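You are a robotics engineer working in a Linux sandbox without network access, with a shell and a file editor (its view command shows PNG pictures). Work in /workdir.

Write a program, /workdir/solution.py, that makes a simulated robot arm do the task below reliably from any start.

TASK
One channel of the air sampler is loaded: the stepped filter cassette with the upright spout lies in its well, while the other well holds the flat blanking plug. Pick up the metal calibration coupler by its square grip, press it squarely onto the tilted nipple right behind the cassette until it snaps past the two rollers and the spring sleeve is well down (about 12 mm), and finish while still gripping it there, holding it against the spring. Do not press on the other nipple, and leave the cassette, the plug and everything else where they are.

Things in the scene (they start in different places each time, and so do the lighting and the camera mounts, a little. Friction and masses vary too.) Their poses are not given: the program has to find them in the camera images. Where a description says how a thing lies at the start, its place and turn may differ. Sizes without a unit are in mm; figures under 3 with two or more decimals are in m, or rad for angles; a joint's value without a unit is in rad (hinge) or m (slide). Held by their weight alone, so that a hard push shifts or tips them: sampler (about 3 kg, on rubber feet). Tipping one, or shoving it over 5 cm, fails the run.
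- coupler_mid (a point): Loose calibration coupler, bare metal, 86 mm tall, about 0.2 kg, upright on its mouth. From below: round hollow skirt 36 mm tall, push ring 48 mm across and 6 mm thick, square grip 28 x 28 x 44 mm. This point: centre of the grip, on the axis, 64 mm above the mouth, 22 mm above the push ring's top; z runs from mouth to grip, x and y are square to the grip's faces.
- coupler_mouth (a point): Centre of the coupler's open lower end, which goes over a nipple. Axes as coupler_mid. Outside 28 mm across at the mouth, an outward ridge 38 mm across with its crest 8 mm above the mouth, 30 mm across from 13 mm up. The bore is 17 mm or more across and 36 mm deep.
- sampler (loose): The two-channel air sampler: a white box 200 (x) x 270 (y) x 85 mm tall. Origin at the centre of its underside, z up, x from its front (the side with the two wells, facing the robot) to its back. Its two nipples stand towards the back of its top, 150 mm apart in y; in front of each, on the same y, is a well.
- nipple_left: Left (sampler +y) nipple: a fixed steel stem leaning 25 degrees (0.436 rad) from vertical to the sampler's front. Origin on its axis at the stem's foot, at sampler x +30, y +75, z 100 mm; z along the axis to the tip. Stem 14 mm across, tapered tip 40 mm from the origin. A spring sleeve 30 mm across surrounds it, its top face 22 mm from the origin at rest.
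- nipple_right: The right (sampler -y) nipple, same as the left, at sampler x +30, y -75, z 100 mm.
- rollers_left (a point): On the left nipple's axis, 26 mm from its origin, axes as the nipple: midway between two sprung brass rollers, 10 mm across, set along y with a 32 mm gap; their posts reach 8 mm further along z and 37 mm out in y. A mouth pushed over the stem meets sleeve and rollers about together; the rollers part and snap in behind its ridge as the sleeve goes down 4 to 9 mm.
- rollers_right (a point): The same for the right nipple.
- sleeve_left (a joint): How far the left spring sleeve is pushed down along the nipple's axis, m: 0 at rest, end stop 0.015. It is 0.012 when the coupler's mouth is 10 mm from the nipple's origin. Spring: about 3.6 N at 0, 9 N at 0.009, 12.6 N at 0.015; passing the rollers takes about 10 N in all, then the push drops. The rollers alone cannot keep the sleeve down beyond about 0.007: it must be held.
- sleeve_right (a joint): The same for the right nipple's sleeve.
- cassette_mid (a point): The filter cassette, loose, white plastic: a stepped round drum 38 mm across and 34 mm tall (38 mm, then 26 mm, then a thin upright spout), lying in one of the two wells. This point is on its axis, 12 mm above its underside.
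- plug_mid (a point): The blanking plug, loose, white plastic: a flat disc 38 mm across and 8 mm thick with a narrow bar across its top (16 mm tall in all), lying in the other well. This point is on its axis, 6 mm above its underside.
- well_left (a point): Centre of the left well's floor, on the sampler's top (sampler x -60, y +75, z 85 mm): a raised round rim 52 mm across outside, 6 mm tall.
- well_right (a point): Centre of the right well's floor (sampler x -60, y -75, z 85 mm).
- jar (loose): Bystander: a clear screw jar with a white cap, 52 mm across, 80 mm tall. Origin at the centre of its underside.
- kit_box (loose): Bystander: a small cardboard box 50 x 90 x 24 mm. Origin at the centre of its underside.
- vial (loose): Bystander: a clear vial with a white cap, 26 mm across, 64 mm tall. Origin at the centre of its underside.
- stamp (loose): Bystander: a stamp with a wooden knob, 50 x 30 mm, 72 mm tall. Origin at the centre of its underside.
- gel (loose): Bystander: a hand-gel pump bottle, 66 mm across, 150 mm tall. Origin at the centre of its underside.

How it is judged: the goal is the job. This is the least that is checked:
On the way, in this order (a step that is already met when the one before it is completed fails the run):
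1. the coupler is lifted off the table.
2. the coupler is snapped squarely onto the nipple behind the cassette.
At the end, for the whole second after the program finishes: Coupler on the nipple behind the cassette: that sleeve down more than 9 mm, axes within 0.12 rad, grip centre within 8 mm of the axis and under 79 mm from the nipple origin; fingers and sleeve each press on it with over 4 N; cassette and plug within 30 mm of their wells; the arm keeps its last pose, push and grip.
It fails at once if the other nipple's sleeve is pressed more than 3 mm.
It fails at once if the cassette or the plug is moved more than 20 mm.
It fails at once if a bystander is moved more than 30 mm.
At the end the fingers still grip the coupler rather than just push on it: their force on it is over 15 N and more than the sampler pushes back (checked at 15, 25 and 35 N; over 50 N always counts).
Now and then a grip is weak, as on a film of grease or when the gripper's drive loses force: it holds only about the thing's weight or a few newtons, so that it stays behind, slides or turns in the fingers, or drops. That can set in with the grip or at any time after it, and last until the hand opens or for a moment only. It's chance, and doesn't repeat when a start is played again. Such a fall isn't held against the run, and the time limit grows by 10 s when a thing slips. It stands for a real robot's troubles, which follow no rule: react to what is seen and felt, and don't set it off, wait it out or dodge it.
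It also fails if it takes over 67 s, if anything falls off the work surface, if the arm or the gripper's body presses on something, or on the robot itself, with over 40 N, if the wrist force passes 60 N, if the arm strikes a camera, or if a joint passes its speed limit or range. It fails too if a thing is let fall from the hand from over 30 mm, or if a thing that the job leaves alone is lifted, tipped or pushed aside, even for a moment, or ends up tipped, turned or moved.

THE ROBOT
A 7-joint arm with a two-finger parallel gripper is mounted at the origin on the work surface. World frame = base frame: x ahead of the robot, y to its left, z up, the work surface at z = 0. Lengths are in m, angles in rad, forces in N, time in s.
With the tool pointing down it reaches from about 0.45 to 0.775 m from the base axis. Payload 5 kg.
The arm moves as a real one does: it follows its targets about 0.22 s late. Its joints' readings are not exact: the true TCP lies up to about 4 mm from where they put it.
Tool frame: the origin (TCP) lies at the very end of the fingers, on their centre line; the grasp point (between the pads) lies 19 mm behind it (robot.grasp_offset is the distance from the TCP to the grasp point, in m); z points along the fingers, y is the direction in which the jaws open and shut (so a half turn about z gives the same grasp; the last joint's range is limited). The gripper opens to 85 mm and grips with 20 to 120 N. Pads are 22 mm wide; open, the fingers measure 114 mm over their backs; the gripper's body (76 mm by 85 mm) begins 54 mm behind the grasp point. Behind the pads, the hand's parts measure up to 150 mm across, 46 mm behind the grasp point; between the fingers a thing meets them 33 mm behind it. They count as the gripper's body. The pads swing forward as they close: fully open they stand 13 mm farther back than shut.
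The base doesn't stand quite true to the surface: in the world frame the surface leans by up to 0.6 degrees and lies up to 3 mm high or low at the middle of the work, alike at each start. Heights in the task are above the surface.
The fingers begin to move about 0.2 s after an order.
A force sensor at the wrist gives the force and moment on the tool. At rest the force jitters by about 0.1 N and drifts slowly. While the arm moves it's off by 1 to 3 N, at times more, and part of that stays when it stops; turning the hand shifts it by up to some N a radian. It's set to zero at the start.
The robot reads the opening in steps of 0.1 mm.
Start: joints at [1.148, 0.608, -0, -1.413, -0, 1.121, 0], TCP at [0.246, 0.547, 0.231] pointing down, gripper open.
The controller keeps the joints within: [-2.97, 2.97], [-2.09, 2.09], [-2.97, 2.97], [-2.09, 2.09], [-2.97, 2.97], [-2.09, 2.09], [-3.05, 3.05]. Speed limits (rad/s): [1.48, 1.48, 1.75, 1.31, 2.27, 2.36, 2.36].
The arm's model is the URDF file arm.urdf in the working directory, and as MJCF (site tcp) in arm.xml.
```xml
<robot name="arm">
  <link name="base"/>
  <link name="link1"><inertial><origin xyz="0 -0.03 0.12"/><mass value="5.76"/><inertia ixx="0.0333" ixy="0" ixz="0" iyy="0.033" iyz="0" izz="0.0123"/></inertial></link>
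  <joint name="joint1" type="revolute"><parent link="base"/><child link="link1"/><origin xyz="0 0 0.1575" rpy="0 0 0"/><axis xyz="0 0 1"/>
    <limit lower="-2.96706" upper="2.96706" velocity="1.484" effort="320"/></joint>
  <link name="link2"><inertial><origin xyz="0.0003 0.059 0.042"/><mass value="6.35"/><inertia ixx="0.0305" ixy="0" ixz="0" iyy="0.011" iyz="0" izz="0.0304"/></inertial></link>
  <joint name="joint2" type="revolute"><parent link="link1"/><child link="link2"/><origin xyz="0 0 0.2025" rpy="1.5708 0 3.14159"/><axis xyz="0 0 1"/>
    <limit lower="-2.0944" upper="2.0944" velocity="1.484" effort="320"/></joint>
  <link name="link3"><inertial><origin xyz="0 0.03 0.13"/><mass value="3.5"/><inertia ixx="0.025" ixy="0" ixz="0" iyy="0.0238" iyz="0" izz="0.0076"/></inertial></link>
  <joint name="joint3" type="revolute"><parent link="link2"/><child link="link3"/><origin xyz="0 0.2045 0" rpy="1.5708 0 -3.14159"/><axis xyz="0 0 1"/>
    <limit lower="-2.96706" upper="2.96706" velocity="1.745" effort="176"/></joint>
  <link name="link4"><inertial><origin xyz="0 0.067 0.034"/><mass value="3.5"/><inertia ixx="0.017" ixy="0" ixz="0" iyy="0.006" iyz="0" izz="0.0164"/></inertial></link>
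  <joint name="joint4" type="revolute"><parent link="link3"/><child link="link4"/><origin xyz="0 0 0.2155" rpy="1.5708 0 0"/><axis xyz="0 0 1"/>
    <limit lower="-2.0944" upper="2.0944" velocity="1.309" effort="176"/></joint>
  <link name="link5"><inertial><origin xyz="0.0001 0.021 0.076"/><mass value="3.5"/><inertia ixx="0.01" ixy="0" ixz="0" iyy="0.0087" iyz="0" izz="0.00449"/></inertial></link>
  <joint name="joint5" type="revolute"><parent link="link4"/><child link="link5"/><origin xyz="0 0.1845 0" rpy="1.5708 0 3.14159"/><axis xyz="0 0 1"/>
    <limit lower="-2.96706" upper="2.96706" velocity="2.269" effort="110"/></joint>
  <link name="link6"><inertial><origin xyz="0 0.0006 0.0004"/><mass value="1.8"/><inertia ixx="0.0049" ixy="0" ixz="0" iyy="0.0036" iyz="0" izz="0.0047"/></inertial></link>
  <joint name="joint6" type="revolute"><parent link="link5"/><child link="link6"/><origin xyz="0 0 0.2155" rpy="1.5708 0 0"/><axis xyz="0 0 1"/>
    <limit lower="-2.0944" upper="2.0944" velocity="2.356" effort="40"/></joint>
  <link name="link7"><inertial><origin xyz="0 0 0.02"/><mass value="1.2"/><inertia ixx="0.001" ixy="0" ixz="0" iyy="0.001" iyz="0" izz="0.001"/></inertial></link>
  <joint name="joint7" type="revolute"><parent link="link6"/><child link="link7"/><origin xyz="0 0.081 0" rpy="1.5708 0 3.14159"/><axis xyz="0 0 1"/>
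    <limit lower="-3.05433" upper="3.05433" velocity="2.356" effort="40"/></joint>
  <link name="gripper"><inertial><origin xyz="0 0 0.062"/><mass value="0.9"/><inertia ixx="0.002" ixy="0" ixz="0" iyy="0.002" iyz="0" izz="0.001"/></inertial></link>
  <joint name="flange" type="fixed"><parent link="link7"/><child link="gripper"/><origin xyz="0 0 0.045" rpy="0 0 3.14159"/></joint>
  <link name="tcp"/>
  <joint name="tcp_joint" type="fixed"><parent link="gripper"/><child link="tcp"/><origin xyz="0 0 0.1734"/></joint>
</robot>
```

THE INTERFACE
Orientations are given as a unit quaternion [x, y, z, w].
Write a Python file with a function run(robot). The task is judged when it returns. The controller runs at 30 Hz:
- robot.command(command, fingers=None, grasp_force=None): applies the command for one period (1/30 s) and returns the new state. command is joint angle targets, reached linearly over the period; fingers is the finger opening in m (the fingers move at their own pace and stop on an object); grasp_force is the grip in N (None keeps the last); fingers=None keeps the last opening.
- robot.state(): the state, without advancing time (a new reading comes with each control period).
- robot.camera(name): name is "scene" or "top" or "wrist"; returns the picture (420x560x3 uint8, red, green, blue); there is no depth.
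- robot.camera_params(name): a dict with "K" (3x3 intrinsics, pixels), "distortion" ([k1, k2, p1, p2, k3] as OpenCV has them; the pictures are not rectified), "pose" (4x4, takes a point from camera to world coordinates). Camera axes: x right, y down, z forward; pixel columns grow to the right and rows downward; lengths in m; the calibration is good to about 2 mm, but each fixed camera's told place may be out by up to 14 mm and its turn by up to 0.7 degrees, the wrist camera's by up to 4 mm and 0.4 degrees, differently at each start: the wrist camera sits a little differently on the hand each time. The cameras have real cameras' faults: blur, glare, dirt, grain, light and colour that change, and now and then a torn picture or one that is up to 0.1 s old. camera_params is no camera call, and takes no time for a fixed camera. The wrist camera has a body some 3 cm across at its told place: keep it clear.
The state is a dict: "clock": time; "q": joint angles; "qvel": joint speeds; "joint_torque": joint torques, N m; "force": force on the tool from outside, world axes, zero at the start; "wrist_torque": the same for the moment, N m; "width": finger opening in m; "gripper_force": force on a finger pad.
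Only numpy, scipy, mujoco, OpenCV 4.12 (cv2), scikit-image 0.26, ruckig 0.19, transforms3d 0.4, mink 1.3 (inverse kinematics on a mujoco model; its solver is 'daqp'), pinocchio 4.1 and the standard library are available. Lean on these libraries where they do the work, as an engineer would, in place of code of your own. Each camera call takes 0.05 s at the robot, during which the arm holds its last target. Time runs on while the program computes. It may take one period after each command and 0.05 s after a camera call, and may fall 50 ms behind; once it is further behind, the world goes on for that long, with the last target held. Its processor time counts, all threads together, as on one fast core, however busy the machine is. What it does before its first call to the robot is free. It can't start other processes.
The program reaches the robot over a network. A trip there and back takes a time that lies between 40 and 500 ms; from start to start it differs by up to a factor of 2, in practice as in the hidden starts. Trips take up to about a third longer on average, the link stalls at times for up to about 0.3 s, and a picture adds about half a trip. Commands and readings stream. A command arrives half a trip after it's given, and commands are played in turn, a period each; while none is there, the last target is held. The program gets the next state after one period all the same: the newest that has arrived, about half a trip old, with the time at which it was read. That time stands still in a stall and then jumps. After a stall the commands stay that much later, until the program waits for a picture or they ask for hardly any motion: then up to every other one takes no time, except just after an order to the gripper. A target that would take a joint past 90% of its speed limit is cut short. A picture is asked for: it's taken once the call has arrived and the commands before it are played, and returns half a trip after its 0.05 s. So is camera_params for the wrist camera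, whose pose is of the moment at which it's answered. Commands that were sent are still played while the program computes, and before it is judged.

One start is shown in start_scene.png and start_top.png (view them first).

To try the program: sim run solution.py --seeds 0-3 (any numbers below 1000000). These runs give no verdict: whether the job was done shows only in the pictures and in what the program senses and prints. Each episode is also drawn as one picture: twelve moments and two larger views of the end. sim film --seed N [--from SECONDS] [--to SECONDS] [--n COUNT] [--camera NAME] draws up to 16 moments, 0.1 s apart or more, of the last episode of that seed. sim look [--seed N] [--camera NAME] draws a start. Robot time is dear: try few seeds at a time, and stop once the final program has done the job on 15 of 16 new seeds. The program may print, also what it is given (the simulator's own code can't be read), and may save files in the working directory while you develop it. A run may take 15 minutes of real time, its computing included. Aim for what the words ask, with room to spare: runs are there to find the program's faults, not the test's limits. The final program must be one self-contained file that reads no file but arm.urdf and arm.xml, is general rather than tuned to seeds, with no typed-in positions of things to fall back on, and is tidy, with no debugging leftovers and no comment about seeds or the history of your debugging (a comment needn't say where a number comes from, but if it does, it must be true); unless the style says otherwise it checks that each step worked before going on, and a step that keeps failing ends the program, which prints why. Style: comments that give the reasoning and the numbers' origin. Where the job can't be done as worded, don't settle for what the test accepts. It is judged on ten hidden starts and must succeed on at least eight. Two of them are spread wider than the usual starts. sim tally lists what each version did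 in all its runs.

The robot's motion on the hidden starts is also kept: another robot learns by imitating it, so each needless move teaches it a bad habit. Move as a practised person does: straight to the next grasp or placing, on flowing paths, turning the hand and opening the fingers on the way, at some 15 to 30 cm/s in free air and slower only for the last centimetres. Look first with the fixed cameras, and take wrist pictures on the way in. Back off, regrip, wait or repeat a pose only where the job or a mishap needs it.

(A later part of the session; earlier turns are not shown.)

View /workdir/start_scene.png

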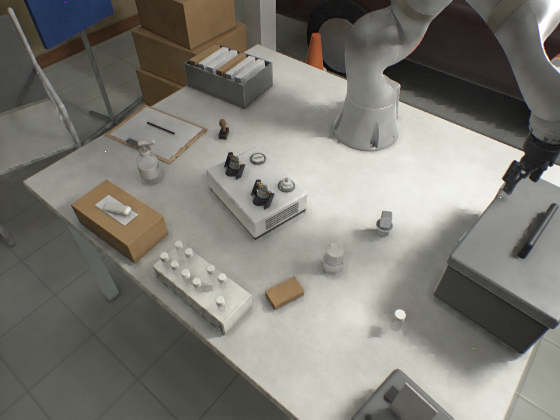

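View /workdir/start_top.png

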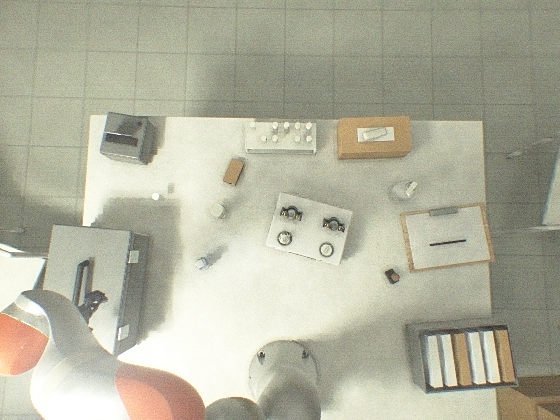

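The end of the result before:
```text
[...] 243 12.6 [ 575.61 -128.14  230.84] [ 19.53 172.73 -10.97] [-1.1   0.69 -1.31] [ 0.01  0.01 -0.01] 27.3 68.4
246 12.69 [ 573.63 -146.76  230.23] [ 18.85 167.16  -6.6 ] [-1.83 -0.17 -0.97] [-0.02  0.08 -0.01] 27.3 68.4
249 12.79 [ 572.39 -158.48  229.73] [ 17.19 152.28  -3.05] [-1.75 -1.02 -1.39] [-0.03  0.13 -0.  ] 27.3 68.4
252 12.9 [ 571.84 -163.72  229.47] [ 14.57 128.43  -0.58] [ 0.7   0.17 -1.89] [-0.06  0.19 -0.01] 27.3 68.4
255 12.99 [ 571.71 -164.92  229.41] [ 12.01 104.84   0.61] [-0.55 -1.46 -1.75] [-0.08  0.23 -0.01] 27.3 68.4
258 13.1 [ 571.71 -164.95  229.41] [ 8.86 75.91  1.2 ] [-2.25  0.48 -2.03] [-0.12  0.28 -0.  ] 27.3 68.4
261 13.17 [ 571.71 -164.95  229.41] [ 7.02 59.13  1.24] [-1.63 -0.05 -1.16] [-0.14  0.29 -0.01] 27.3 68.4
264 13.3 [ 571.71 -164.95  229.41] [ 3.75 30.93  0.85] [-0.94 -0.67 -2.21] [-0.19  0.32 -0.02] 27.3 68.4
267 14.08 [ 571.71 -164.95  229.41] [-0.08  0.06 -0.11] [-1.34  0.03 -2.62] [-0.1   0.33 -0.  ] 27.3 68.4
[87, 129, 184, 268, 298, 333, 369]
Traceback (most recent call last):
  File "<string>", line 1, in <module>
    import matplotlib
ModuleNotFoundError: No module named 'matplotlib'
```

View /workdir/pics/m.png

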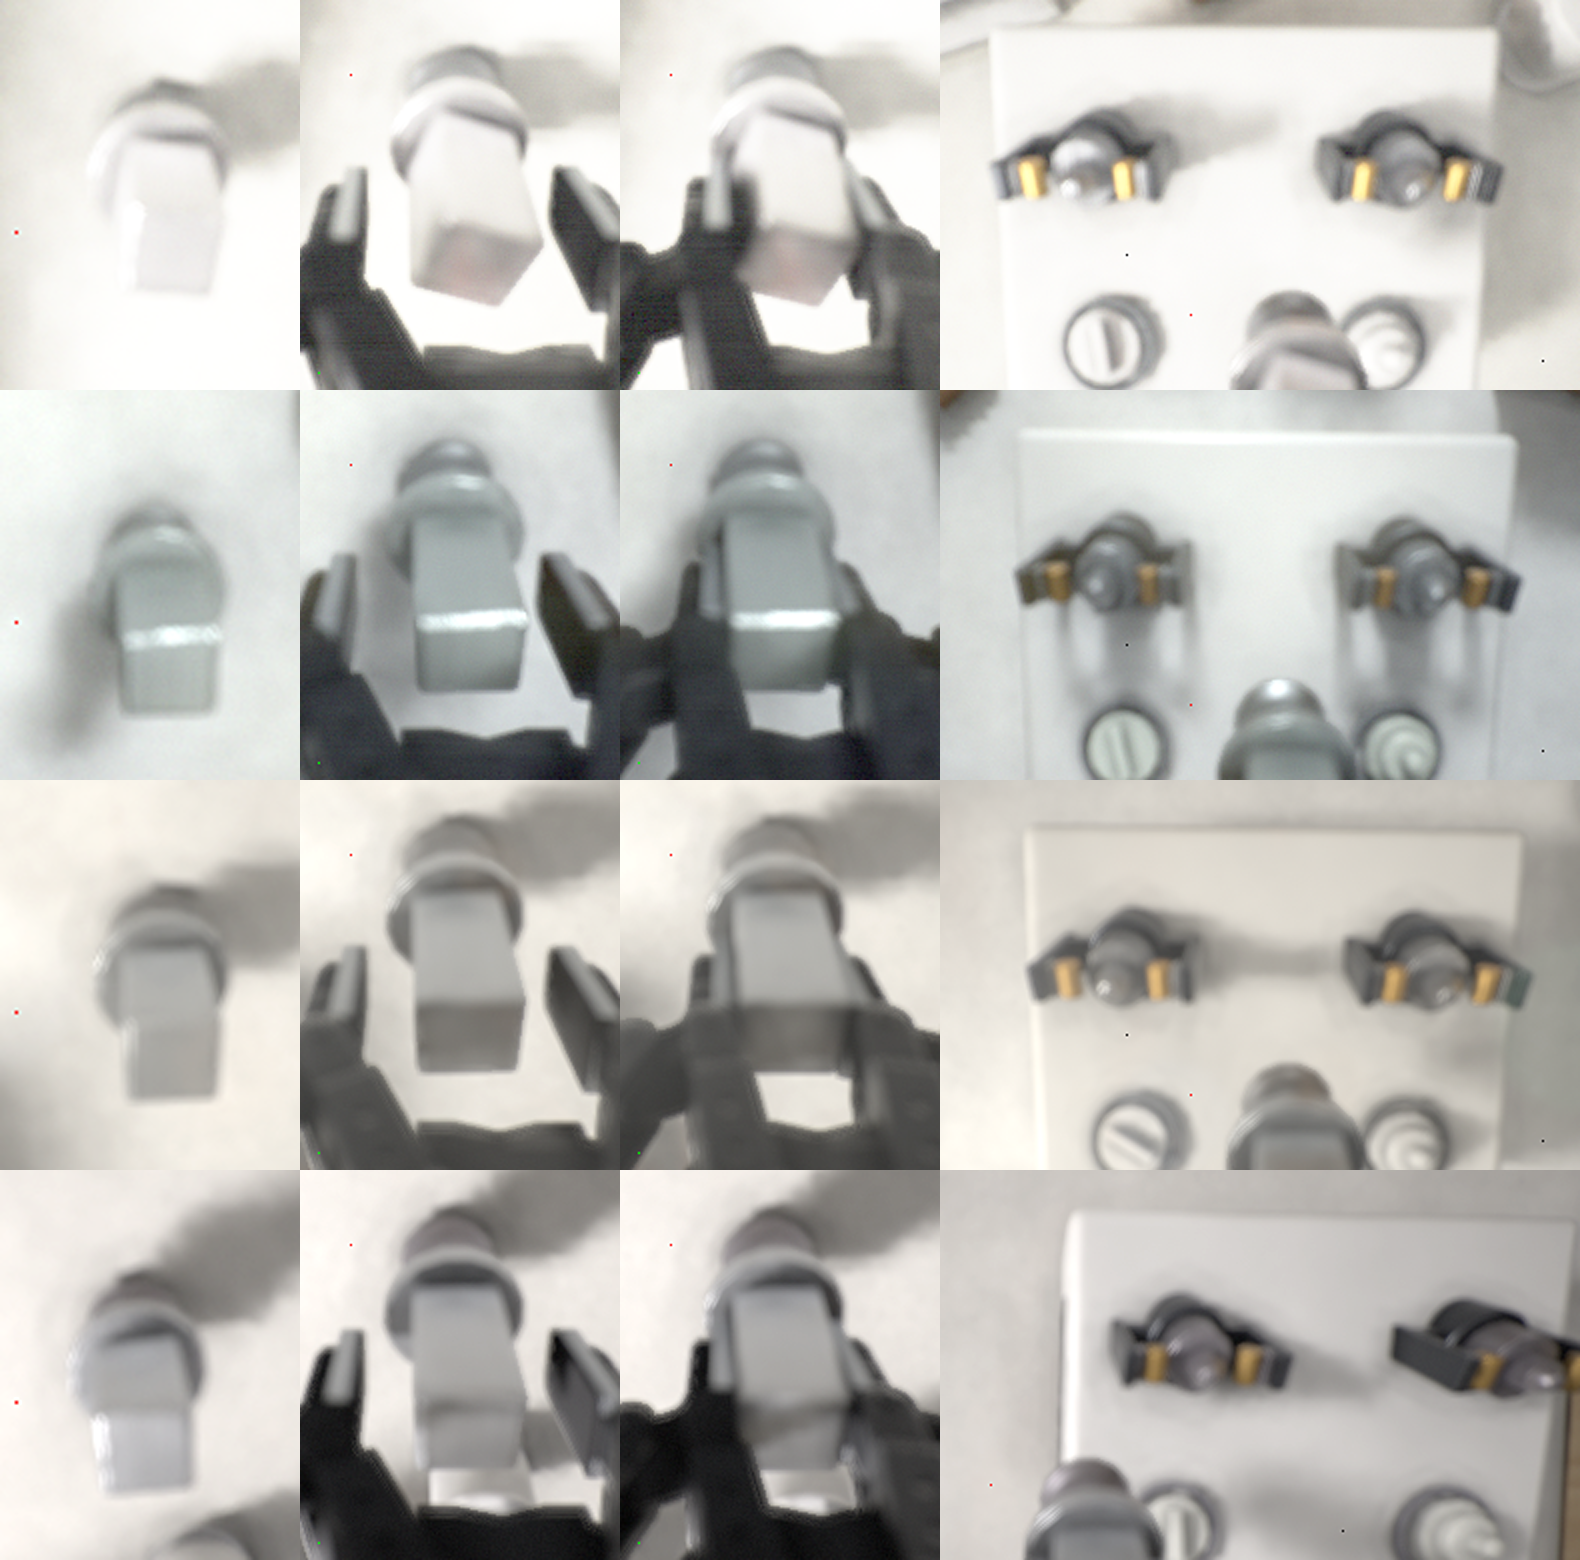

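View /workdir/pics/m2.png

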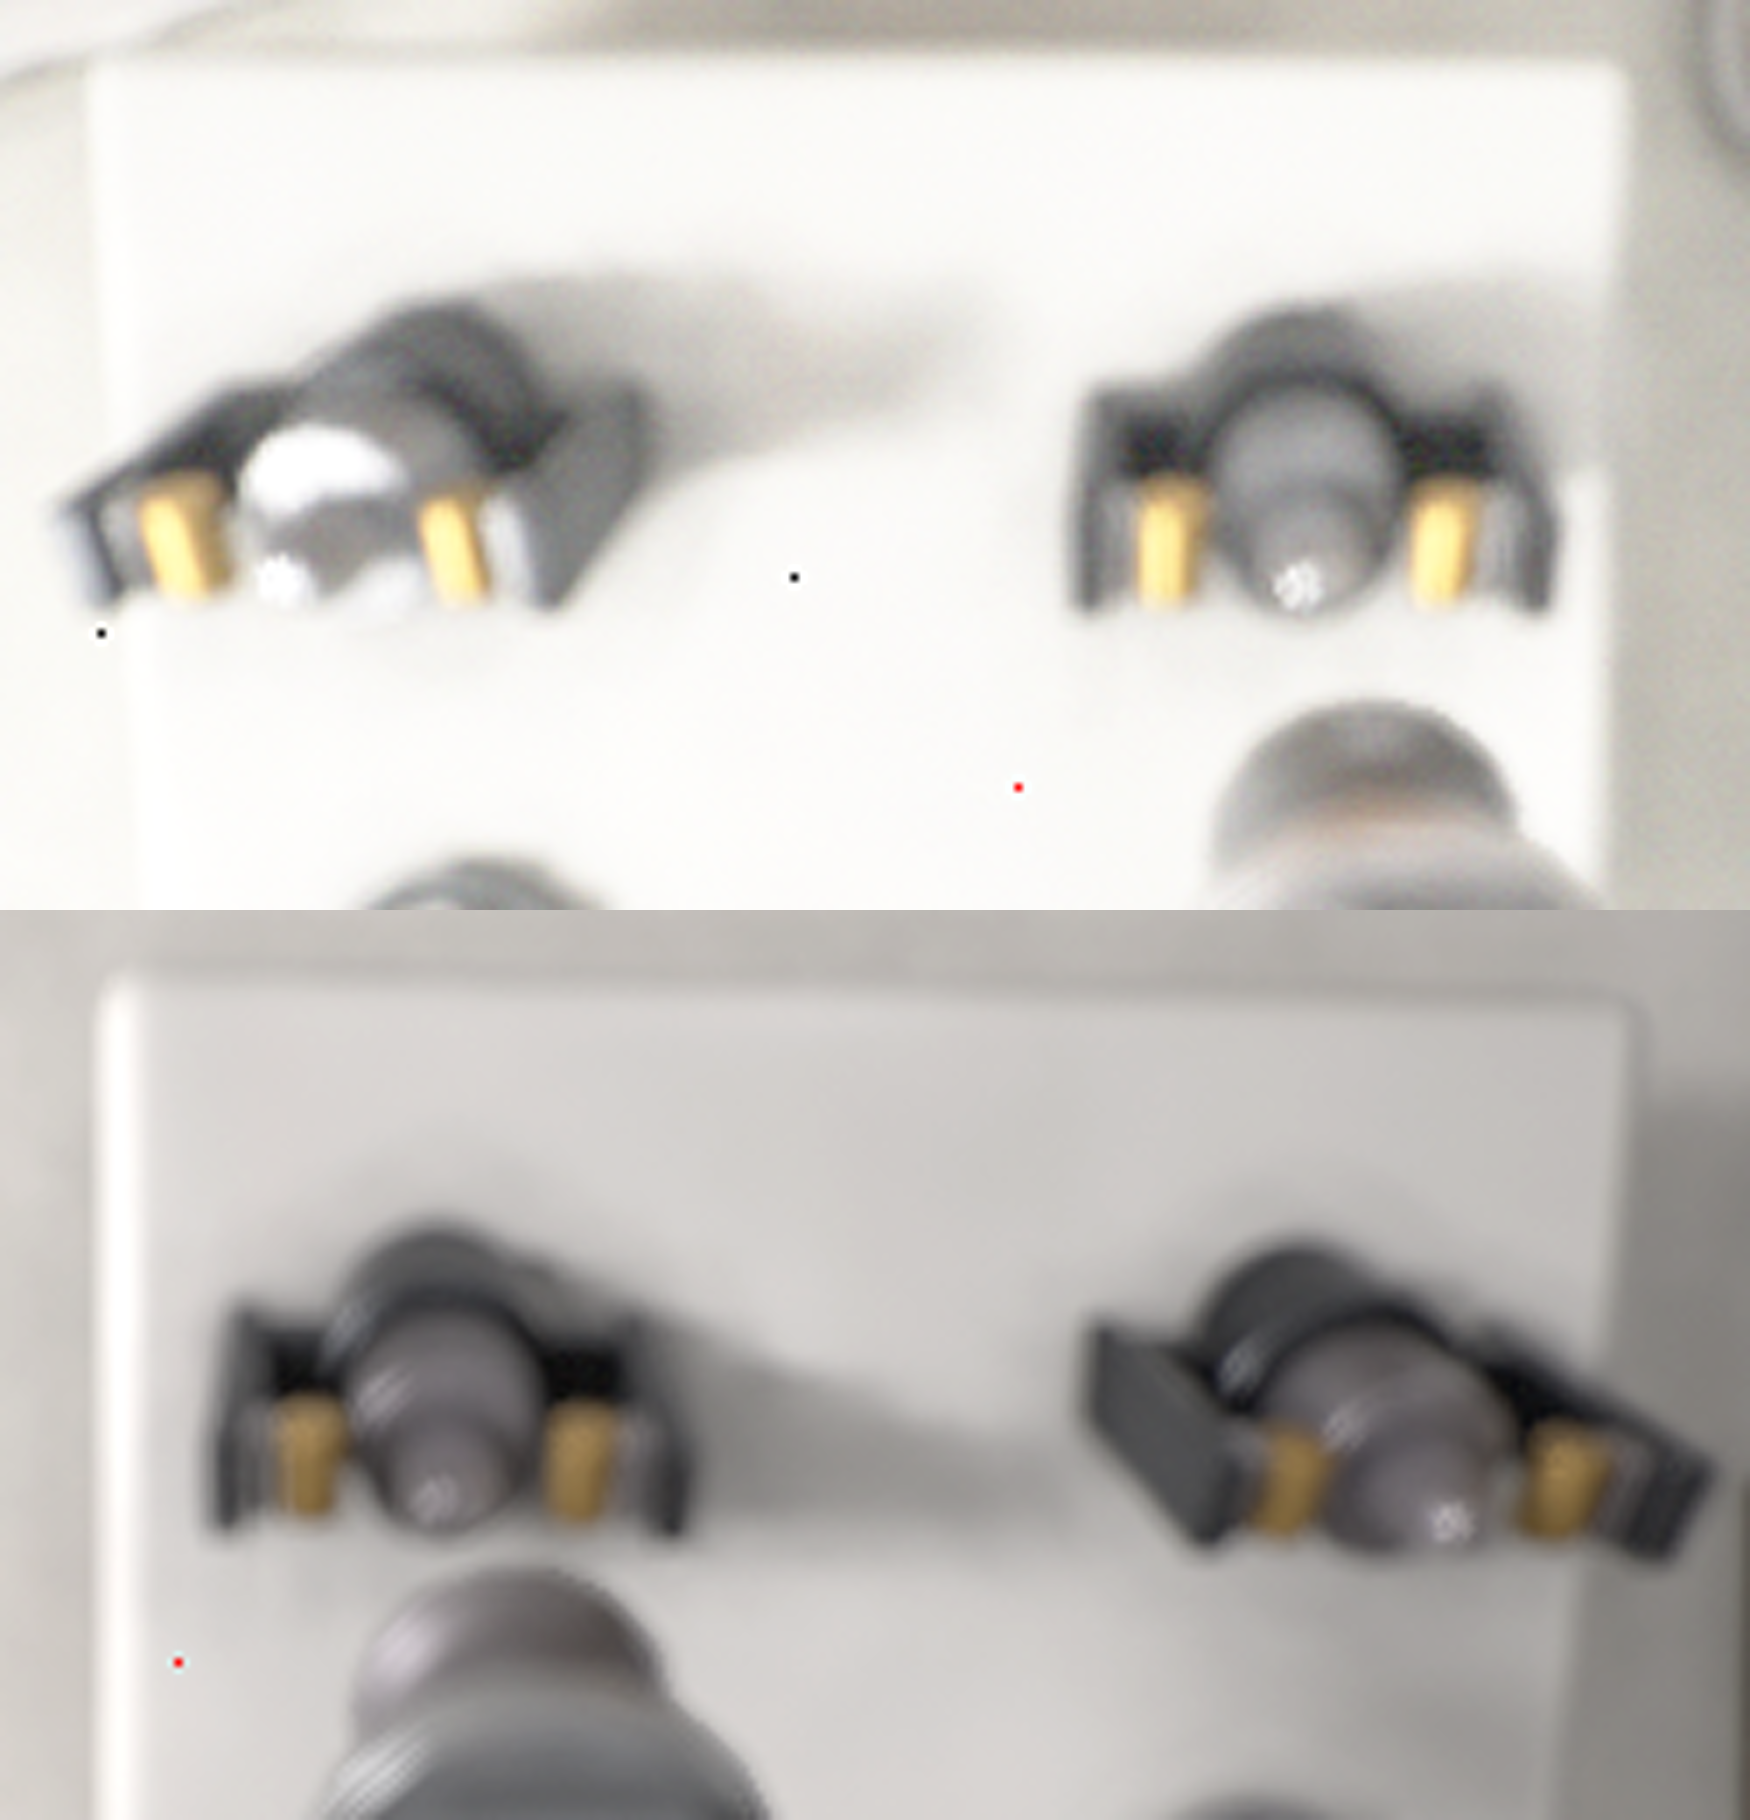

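```bash
cd /workdir; cat > a_head.py <<'E'
"""Press the calibration coupler onto the nipple behind the filter cassette.

1. The fixed cameras give the sampler, its loaded side and the coupler to about 1 cm.
2. A wrist picture on the way down gives the coupler's place and turn for the grasp.
3. A wrist picture in front of the nipple shows the held coupler and the brass rollers
   together, so the errors of the arm and of the camera mount largely cancel.
4. The coupler is pushed home along the nipple's axis. The snap, felt at the wrist,
   tells how far the sleeve is down.

Units are m, rad, N and s. Sizes of things are the task's unless noted otherwise.
"""
import functools

import cv2
import mink
import mujoco
import numpy as np
import ruckig
from scipy import ndimage, optimize
from scipy.spatial.transform import Rotation

DT = 1 / 30


class StepFailed(Exception):
    """A step did not work and trying again will not help."""


# ---------------------------------------------------------------- geometry

def frame(p=(0, 0, 0), yaw=0.0, pitch=0.0):
    """4x4 pose: at p, turned about z by yaw, then about its own y by pitch."""
    c, s, cp, sp = np.cos(yaw), np.sin(yaw), np.cos(pitch), np.sin(pitch)
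    return np.array([[c * cp, -s, c * sp, p[0]], [s * cp, c, s * sp, p[1]],
                     [-sp, 0, cp, p[2]], [0, 0, 0, 1]])


def apply(pose, points):
    return np.asarray(points) @ pose[:3, :3].T + pose[:3, 3]


def grid(xs, ys, zs):
    return np.stack(np.meshgrid(xs, ys, zs, indexing="ij"), -1).reshape(-1, 3)


def span(half, step):
    n = round(half / step)
    return np.arange(-n, n + 1) * step


def circle(radius, z, n):
    a = (np.arange(n) + 0.5) * 2 * np.pi / n
    return np.c_[radius * np.cos(a), radius * np.sin(a), np.full(n, z)]


def round_edge(radius, z, step):
    """Edge samples are rows of (point, unit tangent)."""
    p = circle(radius, z, round(2 * np.pi * radius / step))
    return np.c_[p, -p[:, 1] / radius, p[:, 0] / radius, np.zeros(len(p))]


def straight_edge(a, b, step):
    d = np.subtract(b, a)
    length = np.linalg.norm(d)
    n = max(1, round(length / step))
    return np.c_[a + (np.arange(n)[:, None] + 0.5) / n * d, np.tile(d / length, (n, 1))]


LEFT, RIGHT = 1, -1
NIPPLE = {s: frame((0.030, 0.075 * s, 0.100), pitch=-0.436) for s in (LEFT, RIGHT)}
WELL = {s: frame((-0.060, 0.075 * s, 0.085)) for s in (LEFT, RIGHT)}
# Roller centres from left to right: half the 32 mm gap plus a 5 mm radius off each axis.
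ROLLERS = np.vstack([apply(NIPPLE[s], [(0, 0.021, 0.026), (0, -0.021, 0.026)])
                     for s in (LEFT, RIGHT)])
GRIP_CENTRE = np.array([0, 0, 0.064])  # a coupler's pose is that of its mouth


def inside_coupler(p):
    """Which points lie in the metal, less a skin so that edges don't hide themselves."""
    skin, z = 0.0004, p[..., 2]
    radius = np.interp(z, [0, 0.008, 0.013, 0.0359, 0.036], [0.014, 0.019, 0.015, 0.015, 0.024])
    turned = (z > skin) & (z < 0.042 - skin) & (np.hypot(p[..., 0], p[..., 1]) < radius - skin)
    square = np.maximum(abs(p[..., 0]), abs(p[..., 1])) < 0.013 - skin
    return turned | (square & (z > 0.040) & (z < 0.085 - skin))


@functools.cache
def coupler_creases(step):
    edges = [round_edge(r, z, step)
             for r, z in ((0.014, 0), (0.019, 0.008), (0.024, 0.036), (0.024, 0.042))]
    # The pictures show the grip's edges bevelled, so they are drawn 0.5 mm inside.
    corners = 0.0135 * np.array([(1, 1), (-1, 1), (-1, -1), (1, -1)])
    for a, b in zip(corners, np.roll(corners, 1, 0)):
        edges += [straight_edge((*a, 0.0855), (*b, 0.0855), step),
                  straight_edge((*a, 0.042), (*b, 0.042), step),
                  straight_edge((*a, 0.042), (*a, 0.0855), step)]
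    return np.vstack(edges)


def coupler_edges(pose, eye, step, held=False):
    """The coupler's edges that can be seen from eye, in the coupler's frame."""
    eye = (eye - pose[:3, 3]) @ pose[:3, :3]
    edges = [coupler_creases(step)]
    graze = np.arccos(0.015 / max(np.hypot(*eye[:2]), 0.015))
    for a in np.arctan2(eye[1], eye[0]) + np.array([graze, -graze]):  # the skirt's outline
        x, y = 0.015 * np.cos(a), 0.015 * np.sin(a)
        edges.append(straight_edge((x, y, 0.013), (x, y, 0.036), step))
    edges = np.vstack(edges)
    rays = eye - edges[:, :3]
    rays /= np.linalg.norm(rays, axis=1, keepdims=True)
    along = edges[:, None, :3] + rays[:, None] * np.arange(0.002, 0.07, 0.003)[:, None]
    hidden = inside_coupler(along).any(1)
    if held:  # the fingers cover the grip's sides and what lies behind them
        hidden |= (abs(edges[:, 1]) > 0.013) & (edges[:, 0] < 0.004)
    return edges[~hidden]


def nudged(pose, change):
    """A coupler pose after a shift and a turn about its grip centre, in its own axes."""
    delta = np.eye(4)
    delta[:3, :3] = cv2.Rodrigues(np.array(change[3:], float))[0]
    delta[:3, 3] = change[:3] + GRIP_CENTRE - delta[:3, :3] @ GRIP_CENTRE
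    return pose @ delta


# ---------------------------------------------------------------- pictures

class View:
    """A picture and the camera that took it."""

    def __init__(self, rgb, params, pose=None):
        self.K, self.k1 = params["K"], params["distortion"][0]  # the other terms are zero
        self.pose = params["pose"] if pose is None else pose
        self.eye = self.pose[:3, 3]
        # The wrist picture is soft anyway, so more smoothing costs it no detail.
        wrist = pose is not None
        rgb = cv2.medianBlur(rgb, 3) if wrist else rgb
        self.rgb = cv2.GaussianBlur(rgb.astype(np.float32), (0, 0), 1.0 if wrist else 0.7)
        # In log brightness a contrast is the same in any light.
        self.log = np.log(cv2.cvtColor(self.rgb, cv2.COLOR_RGB2GRAY) + 10)
        gx = cv2.Sobel(self.log, -1, 1, 0, scale=1 / 8)
        gy = cv2.Sobel(self.log, -1, 0, 1, scale=1 / 8)
        self.gradient = np.dstack([gx, gy])
        # Bare metal may be lighter or darker than its background, so edges are matched by
        # direction alone (doubled angle), faded out where they drown in the grain.
        power = gx * gx + gy * gy
        grain = max(4 * float(np.median(power[::4, ::4])), 0.004 ** 2)
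        self.direction = np.dstack([gx * gx - gy * gy, 2 * gx * gy]) / (power + grain)[..., None]

    def project(self, points):
        c = (points - self.eye) @ self.pose[:3, :3]
        n = c[..., :2] / np.maximum(c[..., 2:], 1e-3)
        if self.k1:
            n = n * (1 + self.k1 * (n[..., :1] ** 2 + n[..., 1:] ** 2))
        return n * self.K.diagonal()[:2] + self.K[:2, 2]

    @staticmethod
    def sample(image, uv):
        rows = uv.astype(np.float32, copy=False).reshape(-1, uv.shape[-2], 2)
        out = cv2.remap(image, rows, None, cv2.INTER_LINEAR, borderMode=cv2.BORDER_REPLICATE)
        return out.reshape(uv.shape[:-1] + image.shape[2:])

    def brightness(self, points):
        return self.sample(self.log, self.project(points))

    def draw(self, pose, edges):
        """Pixels and unit normals of edge samples."""
        uv = self.project(apply(pose, edges[:, :3]))
        t = self.project(apply(pose, edges[:, :3] + 1e-4 * edges[:, 3:])) - uv
        t /= np.linalg.norm(t, axis=1, keepdims=True) + 1e-12
        return uv, np.c_[-t[:, 1], t[:, 0]]

    def match(self, pose, edges, shifts=np.zeros((1, 3))):
        """How well the edges fit after each small world shift: 1 is perfect, 0 is chance."""
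        uv, n = self.draw(pose, edges)
        centre = apply(pose, edges[:, :3].mean(0))
        slide = (self.project(centre + shifts) - self.project(centre)).astype(np.float32)
        wanted = np.c_[n[:, 0] ** 2 - n[:, 1] ** 2, 2 * n[:, 0] * n[:, 1]].astype(np.float32)
        seen = self.sample(self.direction, slide[:, None] + uv.astype(np.float32))
        return seen.reshape(len(shifts), -1) @ wanted.ravel() / len(wanted)


# ---------------------------------------------------------------- the sampler

@functools.cache
def sampler_marks():
    """Points on the four dark features (well rims, brackets) and on the white round them."""
    bracket = np.vstack([grid((-0.008, 0.008), (-0.033, 0.033), (0, 0.015, 0.030)),
                         circle(0.015, -0.003, 4)])
    dark, white = [], []
    for s in (LEFT, RIGHT):
        dark += [apply(WELL[s], circle(0.0235, 0.005, 16)), apply(NIPPLE[s], bracket)]
        white += [apply(WELL[s], circle(0.035, 0, 16)), NIPPLE[s][:3, 3] + circle(0.055, 0, 16)]
    return np.array(dark), np.array(white)


def search_sampler(view, places, yaws):
    """Best (x, y, yaw), and the log contrast of the weakest of the four features there."""
    dark, white = sampler_marks()

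    def contrast(at, yaw):
        at, turn = at[:, None, None], frame(yaw=yaw)
        rows = [view.brightness((at + apply(turn, marks)).reshape(len(at), -1, 3))
                for marks in (white, dark)]
        return (rows[0] - rows[1]).reshape(len(at), 4, -1).mean(2)

    def contrast_at(x):
        return contrast(np.array([[x[0], x[1], 0]]), x[2])

    # The square root favours four fair contrasts over one strong one.
    scores = np.array([np.sqrt(contrast(places, a).clip(0)).sum(1) for a in yaws])
    k, i = np.unravel_index(scores.argmax(), scores.shape)
    x = np.r_[places[i, :2], yaws[k]]
    simplex = x + np.vstack([np.zeros(3), np.diag([0.004, 0.004, 0.04])])
    x = optimize.minimize(lambda x: -contrast_at(x).mean(), x, method="Nelder-Mead",
                          options={"initial_simplex": simplex, "xatol": 2e-4}).x
    return x, contrast_at(x).min()


def find_sampler(top, scene):
    """The sampler's pose from the fixed cameras, or None. Both views are shifted to agree
    on it, which takes out most of the difference between their told places."""
    # Anywhere in reach, with its front towards the robot.
    places = grid(np.arange(0.38, 0.82, 0.008), span(0.4, 0.008), 0)
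    a, seen_top = search_sampler(top, places, span(0.8, 0.1))
    near = grid(a[0] + span(0.06, 0.005), a[1] + span(0.06, 0.005), 0)
    b, seen_scene = search_sampler(scene, near, [a[2]])
    if min(seen_top, seen_scene) < 0.06 or abs(a[2] - b[2]) > 0.1:
        return None
    mean = (a + b) / 2
    for view, own in ((top, a), (scene, b)):
        view.eye = view.eye + np.r_[(mean - own)[:2], 0]
    return frame((mean[0], mean[1], 0), mean[2])


def rim_cover(view, well):
    """How much lighter the far rim of a well looks than the rest of it, as a share of the
    rim's contrast. Seen aslant the 34 mm cassette covers that rim; the low plug does not."""
    rim = apply(well, circle(0.0235, 0.006, 48))
    white = np.median(view.brightness(apply(well, circle(0.035, 0, 48))))
    away = (well[:3, 3] - view.eye)[:2]
    far = (rim - well[:3, 3])[:, :2] @ away / (0.0235 * np.linalg.norm(away))
    seen = view.brightness(rim)
    dark = np.median(seen[abs(far) < 0.6])
    return (seen[far > 0.93].mean() - dark) / max(white - dark, 0.05)


def cassette_likeness(view, well):
    """Edge match of the cassette's steps less that of the plug's bar: over 0 for a cassette.
    The steps' heights and the bar's size are estimated from wrist pictures."""
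    shifts = grid(span(0.003, 0.001), span(0.003, 0.001), 0)
    steps = np.vstack([round_edge(0.013, 0.022, 0.002), round_edge(0.004, 0.034, 0.002)])
    bar = np.vstack([straight_edge((-0.013, y, 0.014), (0.013, y, 0.014), 0.002)
                     for y in (-0.003, 0.003)])
    plug = max(view.match(well @ frame(yaw=a), bar, shifts).max()
               for a in np.arange(0, np.pi, 0.15))
    return view.match(well, steps, shifts).max() - plug


def refine_sampler(view, sampler):
    """The sampler's pose from the brass rollers in a wrist picture, or None."""
    r, g, b = cv2.split(view.rgb)
    brass = ((r + g) / 2 - b) / ((r + g + b) / 3 + 30)
    # The top-hat keeps roller-sized spots, and drops the light's tint and the cardboard.
    brass = cv2.morphologyEx(brass, cv2.MORPH_TOPHAT, np.ones((1, 21), np.uint8))
    shifts = grid(span(0.03, 0.003), span(0.03, 0.003), span(0.008, 0.008))
    turned = [sampler @ frame(yaw=a) for a in span(0.04, 0.04)]
    scores = np.array([np.sqrt(view.sample(brass, view.project(
        apply(pose, ROLLERS) + shifts[:, None]))).sum(1) for pose in turned])
    k, i = np.unravel_index(scores.argmax(), scores.shape)
    rough = frame(shifts[i]) @ turned[k]

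    points, pixels = [], []
    for point, uv in zip(ROLLERS, view.project(apply(rough, ROLLERS)).round()):
        patch = cv2.getRectSubPix(brass, (33, 41), tuple(uv))
        peak = patch[15:26, 12:21].max()
        blobs, count = ndimage.label(patch > 0.45 * peak)
        if peak > 0.06 and count:  # grey parts stay under this
            weight = (patch - 0.45 * peak).clip(0, 0.3 * peak)
            biggest = 1 + np.argmax(ndimage.sum(weight, blobs, range(1, count + 1)))
            row, col = ndimage.center_of_mass(weight, blobs, biggest)
            points.append(point)
            pixels.append(uv + (col - 16, row - 20))
    if len(points) < 3:
        return None

    # The sampler stands level, which leaves its place and yaw. The 192 mm between the
    # outer rollers give the distance.
    def pose(x):
        return frame(x[:3]) @ rough @ frame(yaw=x[3])

    fit = optimize.least_squares(lambda x: (view.project(apply(pose(x), points)) - pixels).ravel(),
                                 np.zeros(4), loss="soft_l1", f_scale=0.7, x_scale=0.001)
    DBG['roll']=fit.fun
    return pose(fit.x) if np.sqrt(np.mean(fit.fun ** 2)) < 1.2 else None


# ---------------------------------------------------------------- the coupler

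def search_coupler(view, poses, shifts, step, held=False):
    """The best (match, pose) among the poses, each tried at all the world shifts."""
    scores = np.array([view.match(p, coupler_edges(p, view.eye, step, held), shifts)
                       for p in poses])
    k, i = np.unravel_index(scores.argmax(), scores.shape)
    return scores[k, i], frame(shifts[i]) @ poses[k]


def upright(place, n):
    """n poses at a place that cover the square grip's quarter turn."""
    return [frame(place, k * np.pi / 2 / n) for k in range(n)]


def find_couplers(top, scene, sampler):
    """Likely poses of the upright coupler from the fixed cameras, the best first."""
    # The scene camera sees it from the side, where its outline is most telling. The bench
    # is searched in tiles within which that outline hardly changes.
    tile = grid(span(0.06, 0.004), span(0.06, 0.004), 0)
    places, scores = [], []
    for centre in grid(np.arange(0.2, 0.85, 0.12), span(0.6, 0.12), 0):
        at = centre + tile
        reach, local = np.hypot(at[:, 0], at[:, 1]), abs(apply(np.linalg.inv(sampler), at))
        free = (reach > 0.38) & (reach < 0.82) & ((local[:, 0] > 0.12) | (local[:, 1] > 0.155))
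        if free.any():
            places.append(at[free])
            scores.append(np.max([scene.match(p, coupler_edges(p, scene.eye, 0.007), tile[free])
                                  for p in upright(centre, 3)], 0))
    places, scores = np.vstack(places), np.concatenate(scores)

    found = []
    near = grid(span(0.006, 0.0015), span(0.006, 0.0015), 0)
    for _ in range(8):
        place = places[scores.argmax()]
        scores[np.linalg.norm(places - place, axis=1) < 0.03] = -1
        side, pose = search_coupler(scene, upright(place, 9), near, 0.005)
        above, _ = search_coupler(top, [pose], near, 0.005)
        # Metal has the bench's colour; wood and cardboard are much redder.
        inner, outer = (scene.sample(scene.rgb, scene.project(apply(pose, circle(r, 0.06, 16))))
                        for r in (0.008, 0.05))
        red = [np.median(np.log((c[:, 0] + 10) / (c[:, 2] + 10))) for c in (inner, outer)]
        found.append((side + 0.4 * above - max(red[0] - red[1] - 0.1, 0), pose))
    found.sort(key=lambda f: -f[0])
    DBG['cand']=found
    return [pose for _, pose in found]


def fit_coupler(view, start, prior, sigma, held=False):
    """Sub-pixel fit of the coupler's edges, from start. sigma says how far the pose may be
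    from prior, in the six terms of nudged()."""
    sigma = np.asarray(sigma)
    x = difference(prior, start) / sigma
    offsets = span(5, 0.25)
    for width in (2.5, 2.0, 1.5, 1.2, 1.0):  # pixels within which an edge is believed
        pose = nudged(prior, x * sigma)
        edges = coupler_edges(pose, view.eye, 0.002, held)
        uv, normal = view.draw(pose, edges)
        g = view.sample(view.gradient, uv[:, None] + normal[:, None] * offsets[:, None])
        across = ndimage.gaussian_filter1d(abs((g * normal[:, None]).sum(2)), 2, axis=1)
        crest = (across == ndimage.maximum_filter1d(across, 5, axis=1)) & (abs(offsets) < 5)
        crest &= across > 0.85 * np.linalg.norm(g, axis=2)
        merit = crest * np.sqrt(across) * np.exp(-0.5 * (offsets / (1.5 * width)) ** 2)
        best = merit.argmax(1)
        strength = (crest * across)[np.arange(len(uv)), best]
        # Neighbouring samples share their errors, so each counts for less than a pixel.
        weight = 0.6 * strength / (strength + 0.5 * np.median(strength) + 0.003)
        target = uv + normal * offsets[best, None]

        def residuals(x):
            error = view.project(apply(nudged(prior, x * sigma), edges[:, :3])) - target
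            error = (error * normal).sum(1)
            return np.r_[weight * error / (1 + (error / width) ** 2) ** 0.35, x]

        x = optimize.least_squares(residuals, x, max_nfev=4).x
    pose = nudged(prior, x * sigma)
    return view.match(pose, edges)[0], pose


def difference(a, b):
    """The change that nudges coupler pose a into b."""
    delta = np.linalg.inv(a) @ b
    return np.r_[apply(delta, GRIP_CENTRE) - GRIP_CENTRE,
                 Rotation.from_matrix(delta[:3, :3]).as_rotvec()]


def refine_standing(view, rough):
    """(match, pose) of the upright coupler in a wrist picture, within 3 cm of rough."""
    wide = grid(span(0.03, 0.0015), span(0.03, 0.0015), 0)
    _, pose = search_coupler(view, upright((*rough[:2, 3], 0), 9), wide, 0.003)
    near = grid(span(0.004, 0.001), span(0.004, 0.001), 0)
    _, pose = search_coupler(view, upright(pose[:3, 3], 24), near, 0.002)
    return fit_coupler(view, pose, pose, (0.005, 0.005, 0.002, 0.003, 0.003, 0.1))


def refine_held(view, expected):
    """(match, pose) of the coupler in the fingers. Flat pads let it slide along x and z
    and swing about y, but hardly anything else."""
    shifts = grid(span(0.006, 0.001), span(0.005, 0.001), 0) @ expected[:3, :3].T
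    _, pose = search_coupler(view, [expected], shifts, 0.002, True)
    return fit_coupler(view, pose, expected, (0.003, 0.004, 0.002, 0.006, 0.01, 0.03), True)

DBG={}
E
cat > t4.py <<'E'
from a_head import *;import pickle,time
cv2.setNumThreads(1)
np.set_printoptions(precision=3,suppress=True,linewidth=200)
D=pickle.load(open('data/starts.pkl','rb'))
for d,tr in zip(D,'RRRRRLLRLLRL'):
    t0=time.time();t,s=View(d['top'],d['top_p']),View(d['scene'],d['scene_p'])
    S=find_sampler(t,s);t1=time.time();find_couplers(t,s,S)
    print(tr,np.array([rim_cover(s,S@WELL[k]) for k in(1,-1)]),np.array([cassette_likeness(v,S@WELL[1])-cassette_likeness(v,S@WELL[-1]) for v in(s,t)]),*[np.r_[c,p[:2,3]] for c,p in DBG['cand'][:3]],round(t1-t0,2),round(time.time()-t1,2))
D=pickle.load(open('data/p1.pkl','rb'));rows=[]
def ov(v,im,P,held,x,y,w,h,f):
    c=im[y:y+h,x:x+w].astype(np.float32);c=(np.clip(c/np.percentile(c,99.5),0,1)**.8*255).astype(np.uint8)
    c=cv2.resize(c,None,fx=f,fy=f,interpolation=cv2.INTER_CUBIC)
    for u in v.draw(P,coupler_edges(P,v.eye,.002,held))[0]:cv2.circle(c,tuple(((u-[x,y]+.5)*f).astype(int)),1,(255,0,0),-1)
    return c
for d in D:
    V=[View(w[1],d['wrist_p'],w[2]@d['mount']) for w in d['w']]
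    t0=time.time();sc,C=refine_standing(V[0],frame((*d['c'][:2],0)));print('stand',sc,C[:3,3]*1e3,np.arctan2(C[1,0],C[0,0]),time.time()-t0)
    s1,C1=refine_standing(V[1],C);print('at   ',s1,C1[:3,3]*1e3,np.arctan2(C1[1,0],C1[0,0]))
    H=np.linalg.inv(d['w'][2][2])@frame(C[:3,3],d['c2'][2]);S=frame((*d['m'][:2],0),d['m'][2])
    r=[ov(V[0],d['w'][0][1],C,0,260,140,90,105,4),ov(V[1],d['w'][1][1],C1,0,250,185,120,140,3)]
    for i in range(3,7):
        t0=time.time();E=d['w'][i][2]@H;sc,P=refine_held(V[i],E);S2=refine_sampler(V[i],S)
        print('  ',round(sc,2),difference(E,P)*1e3,S2[:3,3]*1e3,round(np.arctan2(S2[1,0],S2[0,0]),3),DBG['roll'].round(1),np.array([cassette_likeness(V[i],S2@WELL[k]) for k in(1,-1)]),round(time.time()-t0,2))
        if i in(3,6):r.append(ov(V[i],d['w'][i][1],P,1,250,185,120,140,3))
    rows.append(np.hstack(r))
cv2.imwrite('pics/m.png',np.vstack(rows)[...,::-1])
E
python t4.py
```

View /workdir/pics/m.png

```text
R [0.361 0.914] [ 0.571 -0.256] [0.486 0.438 0.287] [ 0.383  0.597 -0.339] [0.36  0.226 0.62 ] 0.53 0.22
R [0.573 0.812] [-0.204  0.03 ] [0.746 0.621 0.245] [0.524 0.454 0.3  ] [0.439 0.642 0.257] 0.51 0.21
R [0.422 0.784] [0.313 0.158] [0.63  0.504 0.259] [0.436 0.224 0.616] [0.426 0.194 0.617] 0.51 0.21
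R [0.598 1.039] [ 0.065 -0.629] [0.602 0.598 0.266] [0.444 0.485 0.305] [0.437 0.225 0.609] 0.49 0.21
R [0.515 0.997] [-0.007  0.175] [0.611 0.438 0.32 ] [0.42  0.203 0.611] [0.384 0.478 0.523] 0.5 0.21
L [0.84  0.794] [ 0.106 -0.021] [0.645 0.548 0.226] [0.478 0.486 0.512] [0.401 0.421 0.34 ] 0.5 0.21
L [0.963 0.644] [0.19  0.017] [0.64  0.548 0.426] [0.454 0.246 0.627] [0.445 0.496 0.515] 0.53 0.21
R [0.428 0.982] [-0.109  0.582] [0.705 0.47  0.364] [0.441 0.492 0.522] [0.407 0.208 0.628] 0.48 0.21
L [0.788 0.72 ] [ 0.112 -0.133] [0.62  0.329 0.317] [0.468 0.227 0.607] [0.458 0.506 0.508] 0.52 0.23
L [0.734 0.483] [ 0.021 -0.351] [0.564 0.556 0.35 ] [0.449 0.18  0.621] [0.412 0.664 0.289] 0.5 0.23
R [0.618 0.92 ] [0.292 0.369] [0.617 0.379 0.336] [0.485 0.674 0.29 ] [0.479 0.499 0.527] 0.53 0.22
L [0.672 0.481] [-0.39  0.26] [0.573 0.52  0.306] [0.444 0.207 0.607] [ 0.385  0.577 -0.367] 0.55 0.23
stand 0.41506457 [442.891 282.433   1.166] -0.06885980690208778 0.07566642761230469
at    0.5882081 [441.391 280.933   0.   ] 1.5053464798451064
   0.56 [ -1.509  -1.394   0.687   1.672  -1.007 -19.098] [ 640.177 -191.004    9.084] -0.295 [-0.3  0.4  0.5 -0.5 -0.3 -0.1  0.1  0.2] [-0.108 -0.359] 0.02
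   0.56 [ -1.559  -1.417   0.677   1.923  -0.107 -20.616] [ 640.301 -190.511    8.583] -0.298 [-0.3  0.1  0.5 -0.2 -0.3  0.2  0.1 -0.1] [-0.141 -0.46 ] 0.02
   0.57 [ -3.237  -2.178  -0.235   1.      0.401 -22.1  ] [ 639.076 -190.566    7.716] -0.298 [-0.3  0.4  0.8 -0.9 -0.7  0.3  0.3 -0.1] [-0.122 -0.65 ] 0.02
   0.57 [ -1.772  -1.391   0.474   2.381  -0.145 -24.193] [ 639.103 -189.694    8.335] -0.304 [-0.3  0.4  0.6 -0.5 -0.2 -0.2  0.1  0.2] [-0.13   0.481] 0.02
stand 0.57311076 [618.5 237.   -0. ] 0.589048622548087 0.06495094299316406
at    0.6354581 [618.5 238.    0. ] 0.6544984694978736
   0.69 [-0.677  4.151  2.375 -0.045 -7.064  3.989] [582.971 -92.461   6.931] 0.258 [-0.2  0.4  0.3 -0.6 -0.3  0.1  0.1  0. ] [-0.297 -0.149] 0.02
   0.66 [-0.627  4.14   2.491  0.056 -7.545  4.952] [583.529 -91.804   6.56 ] 0.261 [-0.2  0.3  0.4 -0.8 -0.2  1.3  0.1 -0.4] [-0.364  0.057] 0.02
   0.7 [-0.823  4.099  2.191 -0.763 -6.716  5.717] [581.63  -92.784   6.388] 0.262 [-0.2  0.4  0.4 -0.7 -0.2  0.3  0.1 -0.1] [-0.385 -0.704] 0.02
   0.67 [-1.062  4.099  2.132 -0.042 -5.081  7.031] [581.703 -92.311   6.762] 0.255 [-0.2  0.1  0.2 -0.1 -0.1 -0.3  0.   0.3] [-0.318  0.587] 0.02
stand 0.61903805 [494.5 254.   -0. ] 1.374446785945535 0.06435489654541016
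at    0.76762074 [496.883 253.96    1.879] 1.3450290457193979
   0.61 [ 0.606 -0.508  0.582  0.148 -5.463 10.889] [ 586.911 -132.997    7.327] -0.255 [-0.1  0.1  0.2 -0.1 -0.2  0.   0.1 -0. ] [-0.13   0.037] 0.02
   0.55 [ 0. -0.  0. -0. -0.  0.] [ 587.715 -132.534    7.224] -0.255 [ 0.   0.1 -0.  -0.3 -0.1  2.8  0.1 -0.6] [-0.205  0.066] 0.02
   0.64 [ 0. -0.  0.  0. -0.  0.] [ 585.721 -132.484    7.226] -0.257 [-0.1  0.3  0.2 -0.4 -0.4 -0.   0.3  0.1] [-0.278 -0.752] 0.02
   0.66 [ 0. -0.  0.  0.  0.  0.] [ 585.774 -131.629    7.145] -0.261 [-0.2  0.1  0.4  0.  -0.1 -0.3 -0.   0.2] [-0.267  0.584] 0.02
stand 0.6200283 [593.  269.5  -0. ] 1.1780972450961686 0.0661005973815918
at    0.735652 [593.  269.5   0. ] 1.1780972450961624
   0.59 [ 0.56   0.081  2.12   1.335 -1.134  1.744] [ 552.452 -202.649    8.897] 0.028 [-0.3 -0.   0.6  0.2 -0.4 -0.5  0.2  0.3] [-0.663  0.378] 0.02
   0.59 [-0.437 -0.325  1.568  1.318 -1.502  6.725] [ 552.998 -202.037    8.615] 0.025 [-0.3 -0.4  0.5  1.1 -0.5 -0.5  0.2  0.2] [-0.383  0.248] 0.02
   0.65 [ 0.211 -0.05   1.992  2.36  -2.431 -0.037] [ 551.176 -202.487    8.602] 0.029 [-0.3 -0.   0.8  0.2 -0.6 -0.5  0.3  0.3] [-0.759  0.442] 0.02
   0.65 [-0.009 -0.02   1.871  1.823 -3.058  2.651] [ 550.349 -201.074    9.599] 0.025 [-0.3 -0.6  0.6  0.6 -0.7  0.7  0.3 -0.7] [-0.599  0.33 ] 0.02
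```

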